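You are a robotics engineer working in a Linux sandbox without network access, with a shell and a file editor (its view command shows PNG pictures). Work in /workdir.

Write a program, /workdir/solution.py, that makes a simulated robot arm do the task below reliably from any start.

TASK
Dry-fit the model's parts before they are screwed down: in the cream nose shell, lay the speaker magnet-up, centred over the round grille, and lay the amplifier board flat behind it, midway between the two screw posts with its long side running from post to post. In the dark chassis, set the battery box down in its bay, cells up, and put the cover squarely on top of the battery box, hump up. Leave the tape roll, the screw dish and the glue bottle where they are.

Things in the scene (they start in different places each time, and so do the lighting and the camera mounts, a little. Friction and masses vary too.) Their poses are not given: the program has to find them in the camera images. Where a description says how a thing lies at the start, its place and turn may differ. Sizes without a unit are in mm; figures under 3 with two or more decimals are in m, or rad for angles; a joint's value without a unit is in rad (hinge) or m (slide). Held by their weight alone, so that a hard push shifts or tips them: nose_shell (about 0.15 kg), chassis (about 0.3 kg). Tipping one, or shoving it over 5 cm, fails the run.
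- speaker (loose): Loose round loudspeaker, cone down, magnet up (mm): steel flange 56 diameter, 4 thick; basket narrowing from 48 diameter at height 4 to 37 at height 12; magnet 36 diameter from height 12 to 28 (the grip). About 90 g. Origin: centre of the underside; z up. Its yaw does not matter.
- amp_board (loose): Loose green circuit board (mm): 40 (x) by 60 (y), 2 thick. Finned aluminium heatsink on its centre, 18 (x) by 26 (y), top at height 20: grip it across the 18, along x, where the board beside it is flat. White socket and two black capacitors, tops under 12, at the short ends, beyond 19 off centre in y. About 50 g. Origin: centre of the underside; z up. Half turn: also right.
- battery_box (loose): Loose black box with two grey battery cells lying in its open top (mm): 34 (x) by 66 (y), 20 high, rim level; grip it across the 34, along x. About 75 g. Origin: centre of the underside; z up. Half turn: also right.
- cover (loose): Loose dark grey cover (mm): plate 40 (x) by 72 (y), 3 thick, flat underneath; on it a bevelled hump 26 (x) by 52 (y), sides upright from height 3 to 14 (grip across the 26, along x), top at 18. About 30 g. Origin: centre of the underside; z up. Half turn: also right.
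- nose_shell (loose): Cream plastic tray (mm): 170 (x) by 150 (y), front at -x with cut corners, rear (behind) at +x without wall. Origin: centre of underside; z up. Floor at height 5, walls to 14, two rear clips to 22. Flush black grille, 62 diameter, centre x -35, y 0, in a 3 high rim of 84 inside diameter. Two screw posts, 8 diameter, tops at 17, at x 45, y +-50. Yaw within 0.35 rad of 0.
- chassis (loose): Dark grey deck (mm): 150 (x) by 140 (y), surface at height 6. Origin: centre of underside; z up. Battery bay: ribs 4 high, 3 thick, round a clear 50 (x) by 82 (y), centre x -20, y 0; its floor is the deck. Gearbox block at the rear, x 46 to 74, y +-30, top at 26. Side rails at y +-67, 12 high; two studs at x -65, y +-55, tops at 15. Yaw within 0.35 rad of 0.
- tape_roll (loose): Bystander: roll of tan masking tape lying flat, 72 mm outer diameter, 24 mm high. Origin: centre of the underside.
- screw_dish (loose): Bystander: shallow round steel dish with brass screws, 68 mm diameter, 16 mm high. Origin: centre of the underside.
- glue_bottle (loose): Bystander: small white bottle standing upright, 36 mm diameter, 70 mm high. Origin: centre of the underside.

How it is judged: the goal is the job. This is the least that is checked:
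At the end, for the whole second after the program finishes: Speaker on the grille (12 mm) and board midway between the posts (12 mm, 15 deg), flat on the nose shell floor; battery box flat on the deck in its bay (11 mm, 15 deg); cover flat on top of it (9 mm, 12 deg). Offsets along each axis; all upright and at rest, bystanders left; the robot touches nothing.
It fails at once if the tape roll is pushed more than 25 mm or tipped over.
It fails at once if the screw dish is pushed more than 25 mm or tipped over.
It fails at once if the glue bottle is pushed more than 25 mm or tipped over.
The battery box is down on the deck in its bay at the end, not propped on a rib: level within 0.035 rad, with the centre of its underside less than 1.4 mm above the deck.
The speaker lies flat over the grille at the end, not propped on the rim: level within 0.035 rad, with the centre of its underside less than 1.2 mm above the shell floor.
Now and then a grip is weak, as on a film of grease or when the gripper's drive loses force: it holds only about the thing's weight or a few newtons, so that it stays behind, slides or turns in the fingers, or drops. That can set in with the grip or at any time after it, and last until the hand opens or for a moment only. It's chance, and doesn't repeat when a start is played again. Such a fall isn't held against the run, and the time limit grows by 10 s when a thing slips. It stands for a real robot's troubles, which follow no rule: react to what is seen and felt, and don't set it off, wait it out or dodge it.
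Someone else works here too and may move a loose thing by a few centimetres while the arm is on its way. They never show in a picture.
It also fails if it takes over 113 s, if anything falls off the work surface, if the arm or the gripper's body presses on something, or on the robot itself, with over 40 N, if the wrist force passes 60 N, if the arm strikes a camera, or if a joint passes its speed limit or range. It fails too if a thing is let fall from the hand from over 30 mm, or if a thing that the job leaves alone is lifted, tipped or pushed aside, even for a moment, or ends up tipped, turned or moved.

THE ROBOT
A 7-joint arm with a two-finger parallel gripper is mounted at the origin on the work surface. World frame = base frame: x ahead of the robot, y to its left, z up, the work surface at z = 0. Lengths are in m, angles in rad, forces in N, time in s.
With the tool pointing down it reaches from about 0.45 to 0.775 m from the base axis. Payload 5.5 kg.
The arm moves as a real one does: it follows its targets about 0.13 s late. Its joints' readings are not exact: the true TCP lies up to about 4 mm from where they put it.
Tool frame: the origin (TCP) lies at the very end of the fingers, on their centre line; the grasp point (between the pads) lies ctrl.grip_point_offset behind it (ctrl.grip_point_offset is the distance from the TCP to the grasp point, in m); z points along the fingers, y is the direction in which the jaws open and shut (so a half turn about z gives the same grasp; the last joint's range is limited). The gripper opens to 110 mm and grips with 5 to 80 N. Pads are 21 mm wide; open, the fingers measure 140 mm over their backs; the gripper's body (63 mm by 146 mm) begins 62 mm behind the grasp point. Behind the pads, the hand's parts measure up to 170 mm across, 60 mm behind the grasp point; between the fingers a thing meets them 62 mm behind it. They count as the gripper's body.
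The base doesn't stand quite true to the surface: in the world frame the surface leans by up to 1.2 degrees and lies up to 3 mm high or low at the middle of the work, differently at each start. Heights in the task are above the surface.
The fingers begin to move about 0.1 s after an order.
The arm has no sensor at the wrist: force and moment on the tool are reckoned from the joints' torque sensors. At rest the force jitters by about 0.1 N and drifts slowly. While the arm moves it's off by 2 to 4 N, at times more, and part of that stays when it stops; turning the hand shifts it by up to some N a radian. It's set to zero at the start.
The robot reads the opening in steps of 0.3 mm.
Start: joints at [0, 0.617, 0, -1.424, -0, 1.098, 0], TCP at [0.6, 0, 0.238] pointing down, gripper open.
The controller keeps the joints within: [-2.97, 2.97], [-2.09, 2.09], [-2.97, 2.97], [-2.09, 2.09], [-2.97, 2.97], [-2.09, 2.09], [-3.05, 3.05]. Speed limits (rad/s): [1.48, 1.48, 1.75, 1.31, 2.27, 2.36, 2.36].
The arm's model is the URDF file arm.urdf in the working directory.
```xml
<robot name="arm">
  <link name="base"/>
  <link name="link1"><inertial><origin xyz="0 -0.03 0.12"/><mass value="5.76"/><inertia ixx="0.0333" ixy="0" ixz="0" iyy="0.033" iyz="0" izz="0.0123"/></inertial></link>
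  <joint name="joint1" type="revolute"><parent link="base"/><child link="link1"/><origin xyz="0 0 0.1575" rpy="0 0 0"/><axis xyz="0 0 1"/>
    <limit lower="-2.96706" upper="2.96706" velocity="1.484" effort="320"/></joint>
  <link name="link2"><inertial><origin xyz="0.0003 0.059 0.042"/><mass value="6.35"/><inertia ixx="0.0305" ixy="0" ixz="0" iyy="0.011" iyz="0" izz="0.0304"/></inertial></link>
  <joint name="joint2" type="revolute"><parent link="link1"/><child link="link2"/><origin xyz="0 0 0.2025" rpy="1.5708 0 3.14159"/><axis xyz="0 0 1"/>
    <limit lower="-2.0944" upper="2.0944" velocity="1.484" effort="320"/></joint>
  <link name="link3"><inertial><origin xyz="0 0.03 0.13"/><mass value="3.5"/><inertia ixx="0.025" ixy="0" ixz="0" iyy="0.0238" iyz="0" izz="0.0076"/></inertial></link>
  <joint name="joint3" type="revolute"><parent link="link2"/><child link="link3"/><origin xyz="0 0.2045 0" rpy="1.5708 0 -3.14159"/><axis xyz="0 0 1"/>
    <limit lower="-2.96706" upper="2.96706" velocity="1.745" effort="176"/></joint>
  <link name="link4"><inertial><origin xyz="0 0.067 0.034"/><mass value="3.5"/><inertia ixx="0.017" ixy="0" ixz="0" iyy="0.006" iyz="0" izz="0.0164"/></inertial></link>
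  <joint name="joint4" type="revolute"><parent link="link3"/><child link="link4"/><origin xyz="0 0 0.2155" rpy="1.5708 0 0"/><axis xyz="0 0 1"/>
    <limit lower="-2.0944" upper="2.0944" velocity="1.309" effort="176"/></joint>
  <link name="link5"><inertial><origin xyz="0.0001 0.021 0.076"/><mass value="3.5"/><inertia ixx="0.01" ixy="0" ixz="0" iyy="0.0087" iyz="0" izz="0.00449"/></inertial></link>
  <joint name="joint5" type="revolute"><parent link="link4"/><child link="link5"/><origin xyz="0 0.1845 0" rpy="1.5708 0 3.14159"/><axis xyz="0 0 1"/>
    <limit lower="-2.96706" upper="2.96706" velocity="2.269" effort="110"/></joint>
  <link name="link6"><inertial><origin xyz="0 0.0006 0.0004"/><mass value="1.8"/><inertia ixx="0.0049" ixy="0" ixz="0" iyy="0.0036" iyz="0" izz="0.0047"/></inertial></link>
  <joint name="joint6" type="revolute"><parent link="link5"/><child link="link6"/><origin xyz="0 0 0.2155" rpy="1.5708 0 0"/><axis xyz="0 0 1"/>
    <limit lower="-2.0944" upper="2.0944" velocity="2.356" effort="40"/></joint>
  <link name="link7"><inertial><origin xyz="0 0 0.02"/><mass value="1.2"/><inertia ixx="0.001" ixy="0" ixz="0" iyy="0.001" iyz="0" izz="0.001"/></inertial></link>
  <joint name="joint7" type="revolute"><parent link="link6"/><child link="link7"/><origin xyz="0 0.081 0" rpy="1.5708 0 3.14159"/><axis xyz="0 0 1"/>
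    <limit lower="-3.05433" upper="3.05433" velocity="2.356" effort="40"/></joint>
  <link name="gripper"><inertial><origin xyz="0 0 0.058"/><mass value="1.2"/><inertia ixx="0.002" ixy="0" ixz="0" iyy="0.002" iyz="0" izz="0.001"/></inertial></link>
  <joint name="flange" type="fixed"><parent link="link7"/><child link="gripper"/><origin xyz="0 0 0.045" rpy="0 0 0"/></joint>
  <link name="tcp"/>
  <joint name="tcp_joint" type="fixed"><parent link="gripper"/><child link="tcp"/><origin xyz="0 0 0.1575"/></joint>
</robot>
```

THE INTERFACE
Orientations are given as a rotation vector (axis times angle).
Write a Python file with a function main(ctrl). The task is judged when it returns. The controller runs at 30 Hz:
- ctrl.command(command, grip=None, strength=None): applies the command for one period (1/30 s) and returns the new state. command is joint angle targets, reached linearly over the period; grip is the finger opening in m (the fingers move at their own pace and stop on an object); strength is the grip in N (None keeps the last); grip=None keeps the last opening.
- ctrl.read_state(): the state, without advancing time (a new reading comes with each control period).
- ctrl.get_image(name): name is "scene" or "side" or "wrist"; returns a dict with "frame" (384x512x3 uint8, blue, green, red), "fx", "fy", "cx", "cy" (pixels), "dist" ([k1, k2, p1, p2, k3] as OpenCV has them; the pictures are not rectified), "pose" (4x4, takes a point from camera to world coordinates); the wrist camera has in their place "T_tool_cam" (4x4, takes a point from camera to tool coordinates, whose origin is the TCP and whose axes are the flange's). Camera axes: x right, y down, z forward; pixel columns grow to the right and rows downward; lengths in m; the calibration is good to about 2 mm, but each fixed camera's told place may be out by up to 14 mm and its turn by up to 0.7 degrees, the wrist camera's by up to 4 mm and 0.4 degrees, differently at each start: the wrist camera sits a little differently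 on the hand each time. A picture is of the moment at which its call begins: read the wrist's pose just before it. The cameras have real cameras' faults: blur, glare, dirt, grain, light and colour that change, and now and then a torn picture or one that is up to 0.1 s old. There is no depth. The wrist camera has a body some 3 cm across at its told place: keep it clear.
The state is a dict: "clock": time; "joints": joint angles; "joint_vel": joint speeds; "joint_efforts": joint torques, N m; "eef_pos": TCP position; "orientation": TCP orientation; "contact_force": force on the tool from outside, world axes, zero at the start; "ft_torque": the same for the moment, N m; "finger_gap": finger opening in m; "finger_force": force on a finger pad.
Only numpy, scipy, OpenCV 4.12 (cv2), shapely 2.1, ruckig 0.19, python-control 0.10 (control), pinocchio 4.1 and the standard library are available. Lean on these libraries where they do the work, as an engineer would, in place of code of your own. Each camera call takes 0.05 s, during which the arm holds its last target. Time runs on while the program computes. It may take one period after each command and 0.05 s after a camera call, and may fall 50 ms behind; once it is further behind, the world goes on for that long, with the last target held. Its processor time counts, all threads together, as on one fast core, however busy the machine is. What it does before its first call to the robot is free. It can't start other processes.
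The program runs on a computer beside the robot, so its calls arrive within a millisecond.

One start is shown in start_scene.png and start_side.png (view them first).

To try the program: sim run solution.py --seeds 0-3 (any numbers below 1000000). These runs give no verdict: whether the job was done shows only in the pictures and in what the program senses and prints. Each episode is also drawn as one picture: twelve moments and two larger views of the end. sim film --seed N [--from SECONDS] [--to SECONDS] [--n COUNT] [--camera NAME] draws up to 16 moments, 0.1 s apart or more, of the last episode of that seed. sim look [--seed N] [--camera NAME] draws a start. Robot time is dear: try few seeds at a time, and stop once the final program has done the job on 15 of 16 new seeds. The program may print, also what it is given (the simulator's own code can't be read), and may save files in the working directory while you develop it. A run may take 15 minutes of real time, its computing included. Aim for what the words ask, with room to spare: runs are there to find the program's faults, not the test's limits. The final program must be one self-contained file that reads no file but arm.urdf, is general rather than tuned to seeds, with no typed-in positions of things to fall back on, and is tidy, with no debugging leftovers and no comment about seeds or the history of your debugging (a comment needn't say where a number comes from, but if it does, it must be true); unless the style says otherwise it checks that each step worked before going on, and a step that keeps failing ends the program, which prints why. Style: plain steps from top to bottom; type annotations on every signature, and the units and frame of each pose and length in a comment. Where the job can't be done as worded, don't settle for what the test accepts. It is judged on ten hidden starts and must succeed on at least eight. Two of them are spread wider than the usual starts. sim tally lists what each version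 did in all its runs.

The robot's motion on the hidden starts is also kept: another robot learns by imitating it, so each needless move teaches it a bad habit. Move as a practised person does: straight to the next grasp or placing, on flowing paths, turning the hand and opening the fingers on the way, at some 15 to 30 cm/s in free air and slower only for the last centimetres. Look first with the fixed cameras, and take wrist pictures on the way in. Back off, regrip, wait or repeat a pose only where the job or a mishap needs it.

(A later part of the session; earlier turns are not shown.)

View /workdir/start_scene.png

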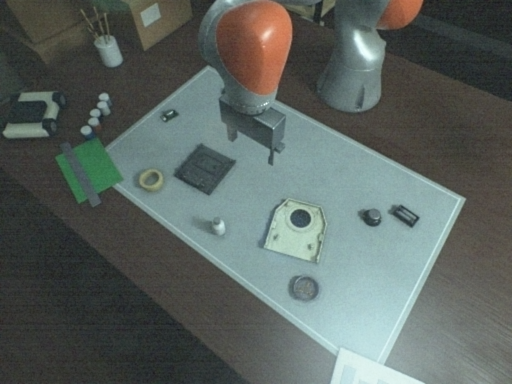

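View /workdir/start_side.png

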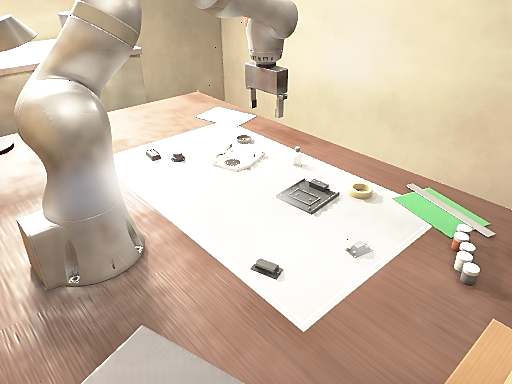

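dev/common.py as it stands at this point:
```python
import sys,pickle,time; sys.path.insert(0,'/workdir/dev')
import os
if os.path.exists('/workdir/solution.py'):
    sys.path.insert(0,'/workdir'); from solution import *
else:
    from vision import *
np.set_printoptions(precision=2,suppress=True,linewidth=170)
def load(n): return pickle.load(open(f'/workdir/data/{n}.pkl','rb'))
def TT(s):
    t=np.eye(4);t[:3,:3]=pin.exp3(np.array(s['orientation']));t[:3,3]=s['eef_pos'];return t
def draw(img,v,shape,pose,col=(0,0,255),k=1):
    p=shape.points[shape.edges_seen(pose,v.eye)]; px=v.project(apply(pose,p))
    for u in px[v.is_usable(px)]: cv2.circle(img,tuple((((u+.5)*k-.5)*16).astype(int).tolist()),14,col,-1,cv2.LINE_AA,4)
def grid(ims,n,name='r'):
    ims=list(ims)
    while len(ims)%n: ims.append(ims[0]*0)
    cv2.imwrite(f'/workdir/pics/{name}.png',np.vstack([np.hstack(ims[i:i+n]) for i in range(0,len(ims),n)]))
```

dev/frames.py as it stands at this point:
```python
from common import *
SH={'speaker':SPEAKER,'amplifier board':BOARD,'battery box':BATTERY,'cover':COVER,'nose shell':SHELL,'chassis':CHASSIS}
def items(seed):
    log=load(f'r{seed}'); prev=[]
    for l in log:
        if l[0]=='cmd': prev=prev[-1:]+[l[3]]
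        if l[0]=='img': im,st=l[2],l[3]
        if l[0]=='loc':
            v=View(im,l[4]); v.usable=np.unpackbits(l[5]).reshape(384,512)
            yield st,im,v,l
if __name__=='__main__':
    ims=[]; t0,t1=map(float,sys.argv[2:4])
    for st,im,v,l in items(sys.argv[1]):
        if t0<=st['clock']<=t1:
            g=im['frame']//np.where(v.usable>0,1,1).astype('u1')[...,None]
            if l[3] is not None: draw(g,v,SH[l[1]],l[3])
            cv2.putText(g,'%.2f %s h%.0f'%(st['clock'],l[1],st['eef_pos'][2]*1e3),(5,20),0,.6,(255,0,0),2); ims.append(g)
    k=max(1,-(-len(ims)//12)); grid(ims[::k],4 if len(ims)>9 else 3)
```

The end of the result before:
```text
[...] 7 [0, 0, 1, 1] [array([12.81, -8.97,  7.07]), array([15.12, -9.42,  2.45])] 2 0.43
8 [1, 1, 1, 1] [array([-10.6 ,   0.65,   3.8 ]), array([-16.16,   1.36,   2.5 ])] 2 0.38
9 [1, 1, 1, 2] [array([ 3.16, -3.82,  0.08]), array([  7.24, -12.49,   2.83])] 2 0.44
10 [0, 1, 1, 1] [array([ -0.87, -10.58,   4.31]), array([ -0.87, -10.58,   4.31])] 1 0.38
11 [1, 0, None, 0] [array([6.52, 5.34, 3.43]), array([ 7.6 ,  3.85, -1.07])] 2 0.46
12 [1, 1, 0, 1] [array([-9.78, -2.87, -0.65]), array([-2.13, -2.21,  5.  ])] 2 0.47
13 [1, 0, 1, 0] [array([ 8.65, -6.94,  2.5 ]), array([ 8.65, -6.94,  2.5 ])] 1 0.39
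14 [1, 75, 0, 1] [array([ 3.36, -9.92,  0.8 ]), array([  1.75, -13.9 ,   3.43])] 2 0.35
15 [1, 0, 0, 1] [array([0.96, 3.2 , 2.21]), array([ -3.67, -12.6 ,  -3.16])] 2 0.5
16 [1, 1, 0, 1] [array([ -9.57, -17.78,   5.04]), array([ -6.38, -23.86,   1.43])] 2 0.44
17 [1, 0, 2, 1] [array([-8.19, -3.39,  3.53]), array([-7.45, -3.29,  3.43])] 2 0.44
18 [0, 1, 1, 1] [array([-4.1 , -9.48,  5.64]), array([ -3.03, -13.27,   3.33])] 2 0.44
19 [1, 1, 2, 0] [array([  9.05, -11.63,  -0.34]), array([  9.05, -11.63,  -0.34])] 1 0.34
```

```bash
cd /workdir; export OMP_NUM_THREADS=1 OPENBLAS_NUM_THREADS=1; cat > dev/replay.py <<'E'
from common import *
from frames import items
np.set_printoptions(precision=1)
for sd in sys.argv[1:]:
    b=lay_out_bench(); T={t.name:t for t in b.parts+b.trays}; last=None; print('==',sd); seen=set(); n=0
    for t in b.trays: t.pose=make_pose([5,5,0])
    for st,im,v,l in items(sd):
        th=T[l[1]]; t0=time.time()
        if last is not th:
            n=0
            if last in b.parts and th in b.trays: last.handled=True; last.pose=None; cur=last
            if th in b.trays: th.expect_at(l[2] if th.name not in seen else th.pose)
            elif th.handled: th.expect_at(th.tray.pose@th.seat)
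            else:
                if last in b.parts: last.rests_at=last.seat
                th.expect_at(l[2])
            seen.add(th.name)
        n+=1; last=th
        if n>14: continue
        if th in b.trays: look_at_tray(v,th,b); m=''
        elif th.handled and n<2:
            th.note(locate(v,th,np.array([yaw_of(th.pose)]),b)); m='confirm'
        else:
            th.recognised=True; look_at_part(v,th,b); m='lean' if th.handled else ''
        f=th.fixes[-1] if th.fixes else None
        print('%.2f'%st['clock'],th.name,m,None if f is None else (f[:3,3]*1000,np.degrees([yaw_of(f),lean_of(f)])),th.sure,'off '+str(apply(np.linalg.inv(th.target()),f[:3,3])*1000) if m and f is not None else '','%.0fms'%((time.time()-t0)*1e3))
E
python3 dev/replay.py 1a 4a 3a 2a | sed 's/array//g' | awk '/==/{n=0} n++<42'
python3 - <<'E'
import sys; sys.path.insert(0,'dev')
from common import *
class Fake:
    def __init__(s,d): s.d=d
    def read_state(s): return s.d['state']
    def get_image(s,n): return s.d[n][0]
b=lay_out_bench(); a=Arm(Fake(load('s14'))); a.calibrate_camera(); sc=a.fixed_view('scene'); find_trays(sc,b.trays)
for v in sc,a.fixed_view('side'):
    for s,p in sightings(v,b.parts,b): print(s,p[0][:2,3])
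    print()
E
```

```text
== 1a
2.08 battery box  (([ 554.5, -333.1,    2.5]), ([21.5,  0. ])) False  80ms
2.26 battery box  (([ 556.9, -334.8,    2.8]), ([22.7,  0. ])) True  79ms
2.44 battery box  (([ 555.8, -334.2,    1.7]), ([22.2,  0. ])) True  56ms
2.62 battery box  (([ 556.5, -333.9,    1.2]), ([22.7,  0. ])) True  74ms
2.81 battery box  (([ 556.6, -334.3,    2.5]), ([22.8,  0. ])) True  63ms
2.99 battery box  (([ 556.6, -334.5,    2.9]), ([22.9,  0. ])) True  77ms
6.51 chassis  (([675.1, 165. ,  -1. ]), ([-4.2,  0. ])) False  60ms
6.69 chassis  (([674.8, 162.6,  -0.4]), ([-3.8,  0. ])) True  70ms
6.88 chassis  (([674.2, 162.4,  -0.1]), ([-3.8,  0. ])) True  56ms
7.06 chassis  (([674.7, 161.9,   2. ]), ([-3.6,  0. ])) True  45ms
7.24 chassis  (([674.7, 162.1,   2.3]), ([-3.5,  0. ])) True  35ms
8.12 battery box confirm (([654.8, 161.5,   7.2]), ([-4.,  0.])) False off [ 0.2 -1.8 -0.9] 48ms
8.18 battery box lean (([653.5, 156.9,   7.6]), ([176.2,   0. ])) True off [-0.8 -6.5 -0.5] 96ms
8.22 battery box lean (([652.7, 156.2,  10. ]), ([175.9,   7. ])) True off [-1.6 -7.3  2. ] 131ms
8.41 battery box lean (([653.4, 156.8,   8. ]), ([176.2,   0. ])) True off [-1.  -6.6 -0. ] 100ms
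8.59 battery box lean (([657. , 155.2,  12.4]), ([-3.6,  0. ])) True off [ 2.7 -8.   4.4] 110ms
8.78 battery box lean (([658.3, 149.4,  12.4]), ([-3.7,  0. ])) False off [  4.4 -13.7   4.4] 117ms
8.96 battery box lean (([658.1, 156.1,  13.3]), ([-3.7,  0. ])) True off [ 3.8 -7.   5.3] 104ms
9.14 battery box lean (([656.7, 150.2,  15.9]), ([-3.3,  0. ])) True off [  2.7 -13.    7.9] 107ms
9.32 battery box lean (([658.7, 156. ,  12.9]), ([-3.5,  0. ])) True off [ 4.4 -7.1  4.9] 124ms
9.51 battery box lean (([654.2, 158.7,   6.7]), ([176.4,   0. ])) False off [-0.2 -4.7 -1.4] 101ms
9.69 battery box lean (([649.9, 158.6,  11.6]), ([-3.5, 15.7])) True off [-4.6 -5.   3.6] 115ms
9.88 battery box lean (([653.8, 150.6,  11.7]), ([177.1,   0. ])) False off [ -0.1 -12.8   3.6] 108ms
10.06 battery box lean (([653.3, 157.1,   8.5]), ([-3.5,  6.9])) True off [-1.1 -6.4  0.4] 120ms
10.24 battery box lean (([653.5, 157.4,   7.6]), ([-3.4,  0. ])) True off [-0.8 -6.  -0.4] 120ms
17.02 chassis  (([674.7, 162.4,  -4.1]), ([-3.9,  0. ])) False  46ms
17.21 chassis  (([675. , 161.9,   0.2]), ([-3.7,  0. ])) True  50ms
17.39 chassis  (([674.8, 162.5,   1.3]), ([-3.6,  0. ])) True  54ms
17.57 chassis  (([674.7, 162.4,   0.7]), ([-3.7,  0. ])) True  55ms
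17.76 chassis  (([674.6, 162.1,   2.3]), ([-3.6,  0. ])) True  41ms
17.94 chassis  (([674.7, 162.1,   1.9]), ([-3.6,  0. ])) True  41ms
18.12 chassis  (([674.8, 162. ,   2.5]), ([-3.7,  0. ])) True  46ms
18.31 chassis  (([674.7, 162. ,   2.5]), ([-3.7,  0. ])) True  44ms
18.76 battery box confirm (([655.4, 167.8,   8.9]), ([-2.8,  0. ])) False off [0.4 4.5 0.4] 36ms
18.81 battery box lean (([644.5, 116. ,  14.9]), ([86.3,  8. ])) False off [ -7.2 -47.9   6.4] 150ms
18.86 battery box lean (([642.3, 116.1,  14.8]), ([86.3,  8.2])) True off [ -9.3 -47.9   6.3] 149ms
19.04 battery box lean (([642.3, 116.1,  14.8]), ([86.3,  8.2])) False off [ -9.3 -47.9   6.3] 137ms
19.23 battery box lean (([642.3, 116.1,  14.8]), ([86.3,  8.2])) False off [ -9.3 -47.9   6.3] 135ms
19.41 battery box lean (([662.2, 170.1,  12.6]), ([176.7,  10.8])) False off [7.  7.3 4.1] 120ms
19.59 battery box lean (([654.6, 182.8,  12.2]), ([-2.4,  8.8])) False off [-1.4 19.4  3.6] 93ms
19.77 battery box lean (([654. , 174.9,  11.3]), ([-3.2,  8.3])) False off [-1.5 11.5  2.8] 106ms
== 4a
1.99 speaker  (([ 539.7, -301. ,    4.6]), ([-1.9,  0. ])) False  18ms
2.17 speaker  (([ 540.7, -298.8,    5.8]), ([-4.3,  0. ])) True  17ms
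2.36 speaker  (([ 539.2, -298. ,    3.2]), ([-3.5,  0. ])) True  17ms
2.54 speaker  (([ 540.4, -298.5,    5.8]), ([-2.7,  0. ])) True  15ms
2.73 speaker  (([ 540.4, -298.6,    6.1]), ([1.8, 0. ])) True  15ms
2.91 speaker  (([ 540.4, -298.7,    6.4]), ([-1.1,  0. ])) True  15ms
6.12 nose shell  (([622.2, 132.5,   6.1]), ([-17.3,   0. ])) False  33ms
6.31 nose shell  (([621.8, 135.3,   4.6]), ([-17.1,   0. ])) True  30ms
6.49 nose shell  (([621.1, 135.4,   5.7]), ([-16.4,   0. ])) True  31ms
6.67 nose shell  (([621.8, 135.2,   5.4]), ([-17.,   0.])) True  37ms
6.86 nose shell  (([621.8, 135.2,   4.9]), ([-17.,   0.])) True  36ms
7.04 nose shell  (([621.9, 135.1,   5.3]), ([-17.,   0.])) True  37ms
7.22 nose shell  (([622. , 135.1,   5.3]), ([-17.1,   0. ])) True  35ms
7.67 speaker confirm (([588.6, 145.1,  10.5]), ([-14.,   0.])) False off [ 0.2 -0.3  0.2] 23ms
7.72 speaker lean (([589.3, 144.4,  11.6]), ([-11.6,   0. ])) True off [ 1.1 -0.7  1.3] 39ms
7.78 speaker lean (([592.4, 143.7,  13.1]), ([-16.,   0.])) True off [ 4.3 -0.5  2.8] 38ms
7.96 speaker lean (([591.3, 148.1,  12.6]), ([-10.9,   0. ])) True off [2.  3.5 2.3] 44ms
8.14 speaker lean (([592.3, 143.8,  12.9]), ([-12.9,   0. ])) True off [ 4.1 -0.4  2.6] 43ms
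8.93 nose shell  (([621.5, 135.2,   7.2]), ([-16.9,   0. ])) False  38ms
9.11 nose shell  (([621. , 135.2,   6.7]), ([-16.8,   0. ])) True  33ms
9.29 nose shell  (([621.7, 135.4,   5.1]), ([-16.9,   0. ])) True  29ms
9.47 nose shell  (([621.6, 135.3,   5.7]), ([-16.8,   0. ])) True  28ms
9.66 nose shell  (([621.6, 135.3,   5. ]), ([-16.9,   0. ])) True  29ms
9.84 nose shell  (([621.8, 135.2,   5.4]), ([-17.,   0.])) True  29ms
10.03 nose shell  (([621.8, 135.3,   5.2]), ([-16.9,   0. ])) True  36ms
10.61 speaker confirm (([587.9, 144.7,  11. ]), ([-10.4,   0. ])) False off [-0.1 -0.8  0.9] 22ms
10.66 speaker lean (([588.5, 144.4,  11.5]), ([-8.9,  0. ])) True off [ 0.5 -1.   1.3] 45ms
10.71 speaker lean (([588. , 144.5,  11.3]), ([8.5, 0. ])) True off [ 0.1 -1.   1.2] 35ms
10.89 speaker lean (([588.7, 144.6,  12.2]), ([10.2,  0. ])) True off [ 0.7 -0.7  2. ] 42ms
11.07 speaker lean (([588. , 144.4,  10.8]), ([10.8,  0. ])) True off [ 0.  -1.1  0.7] 55ms
11.93 speaker lean (([588.3, 144.4,  11.2]), ([6.6, 0. ])) True off [ 0.3 -1.   1. ] 60ms
12.11 speaker lean (([588.1, 144.6,  11.3]), ([4.5, 0. ])) True off [ 0.1 -0.8  1.2] 56ms
12.96 speaker lean (([588.3, 144.8,  12. ]), ([2.2, 0. ])) True off [ 0.2 -0.6  1.9] 63ms
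13.14 speaker lean (([588.2, 144.6,  11.4]), ([4.6, 0. ])) True off [ 0.1 -0.9  1.3] 59ms
13.99 speaker lean (([588.1, 144.6,  11.3]), ([-0.3,  0. ])) True off [ 0.1 -0.9  1.2] 60ms
14.18 speaker lean (([587.9, 144.6,  11. ]), ([3.7, 0. ])) True off [-0.1 -0.9  0.9] 53ms
== 3a
1.94 speaker  (([355.8, 259.8,  -3. ]), ([2., 0.])) False  28ms
2.12 speaker  (([354.3, 260.1,  -3.9]), ([2.6, 0. ])) True  18ms
2.31 speaker  (([356.1, 259.7,   0.1]), ([-0.2,  0. ])) True  18ms
2.49 speaker  (([356.1, 258.8,  -0.8]), ([0.3, 0. ])) True  19ms
2.67 speaker  (([354.9, 260. ,  -3. ]), ([1.3, 0. ])) True  22ms
2.86 speaker  (([354.8, 260.2,  -4.2]), ([0.6, 0. ])) True  20ms
3.04 speaker  (([354.5, 260. ,  -3.6]), ([-4.6,  0. ])) True  22ms
5.89 nose shell  (([488.2, -37.2,  -5.1]), ([1.8, 0. ])) False  54ms
6.08 nose shell  (([487.4, -34.6,  -4.7]), ([2.7, 0. ])) True  46ms
6.26 nose shell  (([488.1, -34.4,  -2.7]), ([3., 0.])) True  44ms
6.44 nose shell  (([488. , -34.8,  -3.3]), ([3., 0.])) True  38ms
6.62 nose shell  (([488.3, -34.5,  -2.5]), ([3.2, 0. ])) True  45ms
6.81 nose shell  (([488.3, -34.5,  -2.4]), ([3.2, 0. ])) True  41ms
7.53 speaker confirm (([452.8, -36.9,   2.3]), ([-1.9,  0. ])) False off [-0.6 -0.4 -0.2] 25ms
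7.58 speaker lean (([453.6, -37.3,   3. ]), ([-5.6,  0. ])) True off [ 0.1 -0.8  0.6] 58ms
7.62 speaker lean (([458.8, -35.9,   7.6]), ([-8.6,  5.7])) False off [5.5 0.2 5.1] 44ms
7.81 speaker lean (([453.7, -37.3,   3.2]), ([2.5, 0. ])) True off [ 0.3 -0.9  0.7] 56ms
7.99 speaker lean (([458.7, -36. ,   7.3]), ([-1.9,  0. ])) True off [5.3 0.1 4.9] 45ms
8.78 nose shell  (([487.7, -35.2,  -0.8]), ([2., 0.])) False  43ms
8.96 nose shell  (([487.2, -34.3,  -2.6]), ([3.1, 0. ])) True  46ms
9.14 nose shell  (([488.3, -34.1,  -2.6]), ([3.2, 0. ])) True  43ms
9.32 nose shell  (([487.8, -34.4,  -1.7]), ([3., 0.])) True  43ms
9.51 nose shell  (([488.2, -34.5,  -1.7]), ([3.1, 0. ])) True  50ms
9.69 nose shell  (([488.4, -34.4,  -1.8]), ([3.1, 0. ])) True  47ms
9.88 nose shell  (([488.5, -34.4,  -2. ]), ([3.1, 0. ])) True  51ms
10.53 speaker confirm (([453.3, -36.7,   3.3]), ([6.7, 0. ])) False off [-0.2 -0.4  0.1] 32ms
10.57 speaker lean (([459.5, -33.7,   9.3]), ([0.7, 6.5])) False off [6.1 2.3 6.2] 56ms
10.62 speaker lean (([459.2, -33.7,   8.6]), ([-1.9,  6.7])) True off [5.8 2.3 5.5] 57ms
10.81 speaker lean (([459. , -33.6,   8.2]), ([-4. ,  6.8])) True off [5.7 2.4 5. ] 63ms
10.99 speaker lean (([459.5, -33.7,   9.4]), ([-1.3,  6.8])) True off [6.2 2.3 6.2] 65ms
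11.84 speaker lean (([459.9, -57.5,   3.8]), ([5.9, 0. ])) False off [  5.3 -21.6   0.6] 53ms
12.03 speaker lean (([459.6, -58.3,   3. ]), ([-6.4,  0. ])) True off [  4.9 -22.3  -0.2] 61ms
12.21 speaker lean (([458.8, -62. ,   3. ]), ([-12.7,   0. ])) True off [  3.9 -26.   -0.1] 53ms
12.39 speaker lean (([460. , -44.9,   7.8]), ([-1.5,  6. ])) False off [ 6.1 -8.9  4.7] 65ms
12.57 speaker lean (([459.9, -59.5,   4.1]), ([-1.3,  0. ])) True off [  5.2 -23.6   0.9] 61ms
12.76 speaker lean (([460.2, -59.9,   4.3]), ([-1.3,  0. ])) True off [  5.4 -23.9   1.1] 59ms
12.94 speaker lean (([458.4, -62.2,   2.7]), ([2.4, 0. ])) True off [  3.5 -26.2  -0.5] 62ms
13.12 speaker lean (([458.7, -60.8,   3.2]), ([-7.7,  0. ])) True off [  3.9 -24.7   0.1] 54ms
13.31 speaker lean (([458.5, -61.9,   2.6]), ([1., 0.])) True off [  3.6 -25.9  -0.5] 51ms
15.49 nose shell  (([488.7, -47.5,  -0. ]), ([4.4, 0. ])) False  45ms
15.68 nose shell  (([488.9, -48. ,  -6.1]), ([5.4, 0. ])) False  41ms
== 2a
1.87 amplifier board  (([ 551.1, -318.7,    2.3]), ([46.7,  0. ])) False  45ms
2.05 amplifier board  (([ 548.8, -319.1,   -2.9]), ([46.4,  0. ])) False  46ms
2.23 amplifier board  (([ 548.2, -319.6,   -3.2]), ([45.7,  0. ])) True  43ms
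2.42 amplifier board  (([ 548.5, -318.6,   -6.5]), ([46.1,  0. ])) True  49ms
2.60 amplifier board  (([ 548.7, -318.9,   -3.1]), ([46.4,  0. ])) True  40ms
2.78 amplifier board  (([ 548.8, -318.8,   -2.8]), ([46.5,  0. ])) True  50ms
2.97 amplifier board  (([ 548.9, -319.1,   -2.6]), ([46.8,  0. ])) True  43ms
6.42 nose shell  (([653.3, 173.9,   4.8]), ([-16.6,   0. ])) False  46ms
6.60 nose shell  (([653.5, 174.8,   3.9]), ([-16.3,   0. ])) True  41ms
6.78 nose shell  (([653.3, 174.4,   3.6]), ([-16.5,   0. ])) True  45ms
6.97 nose shell  (([653.3, 174.9,   4.2]), ([-16.3,   0. ])) True  42ms
7.15 nose shell  (([653.2, 175.2,   4.4]), ([-16.2,   0. ])) True  41ms
7.33 nose shell  (([653.2, 175.2,   4.6]), ([-16.3,   0. ])) True  41ms
8.05 amplifier board confirm (([696.7, 163.5,  10.6]), ([-16.6,   0. ])) False off [-0.   1.   1.2] 25ms
9.63 speaker  (([625.9, 335.1,   5.5]), ([-2.2,  0. ])) False  21ms
9.82 speaker  (([625. , 336.9,   6.7]), ([3.7, 0. ])) True  22ms
10.00 speaker  (([624.1, 337.6,   6.1]), ([-3.3,  0. ])) True  18ms
10.18 speaker  (([624.8, 336.8,   6.2]), ([-3.6,  0. ])) True  19ms
10.37 speaker  (([624.7, 337.1,   6.7]), ([0.6, 0. ])) True  17ms
10.55 speaker  (([624.6, 336.8,   6.6]), ([3.3, 0. ])) True  16ms
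12.57 nose shell  (([652.7, 172.3,   4.3]), ([-16.6,   0. ])) False  47ms
12.75 nose shell  (([653.7, 175.1,   5.5]), ([-16.3,   0. ])) True  47ms
12.93 nose shell  (([653.7, 175.2,   5.4]), ([-16.4,   0. ])) True  45ms
13.12 nose shell  (([653.5, 175.3,   4.4]), ([-16.3,   0. ])) True  36ms
13.30 nose shell  (([653.4, 175.3,   4.7]), ([-16.4,   0. ])) True  39ms
14.22 speaker confirm (([622.9, 187.2,  10.5]), ([-21.5,   0. ])) False off [2.3 2.8 0.8] 39ms
14.27 speaker lean (([622.9, 189.6,  14. ]), ([0.5, 6.5])) True off [1.6 5.  4.3] 63ms
14.32 speaker lean (([622.9, 189.4,  13.8]), ([-1.1,  6.6])) True off [1.7 4.9 4. ] 54ms
14.50 speaker lean (([622.9, 189.5,  13.9]), ([-1.4,  6.5])) True off [1.6 5.  4.2] 54ms
14.68 speaker lean (([623.3, 190.1,  12.8]), ([-1.4,  6.8])) True off [1.9 5.7 3. ] 55ms
14.87 speaker lean (([623.4, 190. ,  13.4]), ([-2.4,  7.2])) True off [2.  5.6 3.7] 51ms
15.05 speaker lean (([623.3, 188.5,  13.4]), ([-2. ,  6.7])) True off [2.4 4.2 3.7] 61ms
15.23 speaker lean (([623.3, 188.6,  12.9]), ([-2. ,  6.7])) True off [2.3 4.3 3.2] 67ms
15.42 speaker lean (([623.3, 189.1,  13.6]), ([-0.7,  6.9])) True off [2.2 4.7 3.9] 57ms
16.67 speaker lean (([623.2, 189.3,  13.6]), ([1.9, 6.9])) True off [2.  4.9 3.9] 62ms
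16.85 speaker lean (([623.2, 189.4,  13.9]), ([1.7, 6.7])) True off [1.9 4.9 4.2] 49ms
18.27 speaker lean (([623.2, 188.8,  13.3]), ([-0.4,  6.9])) True off [2.1 4.4 3.6] 53ms
18.45 speaker lean (([623.1, 189.4,  14. ]), ([-0.9,  6.8])) True off [1.9 5.  4.3] 62ms
19.30 speaker lean (([623.1, 189.3,  13.7]), ([-1.5,  6.7])) True off [1.9 4.9 4. ] 59ms
[0.75 0.87 0.85 0.99] [ 0.62 -0.27]
[0.96 0.82 0.64 0.74] [0.51 0.43]
[0.67 0.76 0.93 0.86] [0.57 0.36]
[0.72 0.73 0.59 0.74] [0.67 0.27]

[0.94 0.82 0.64 0.84] [0.48 0.4 ]
[0.62 0.61 0.86 0.7 ] [0.56 0.33]
[0.82 0.8  0.79 0.87] [ 0.6  -0.29]
[0.79 0.77 0.85 0.91] [0.71 0.31]
```

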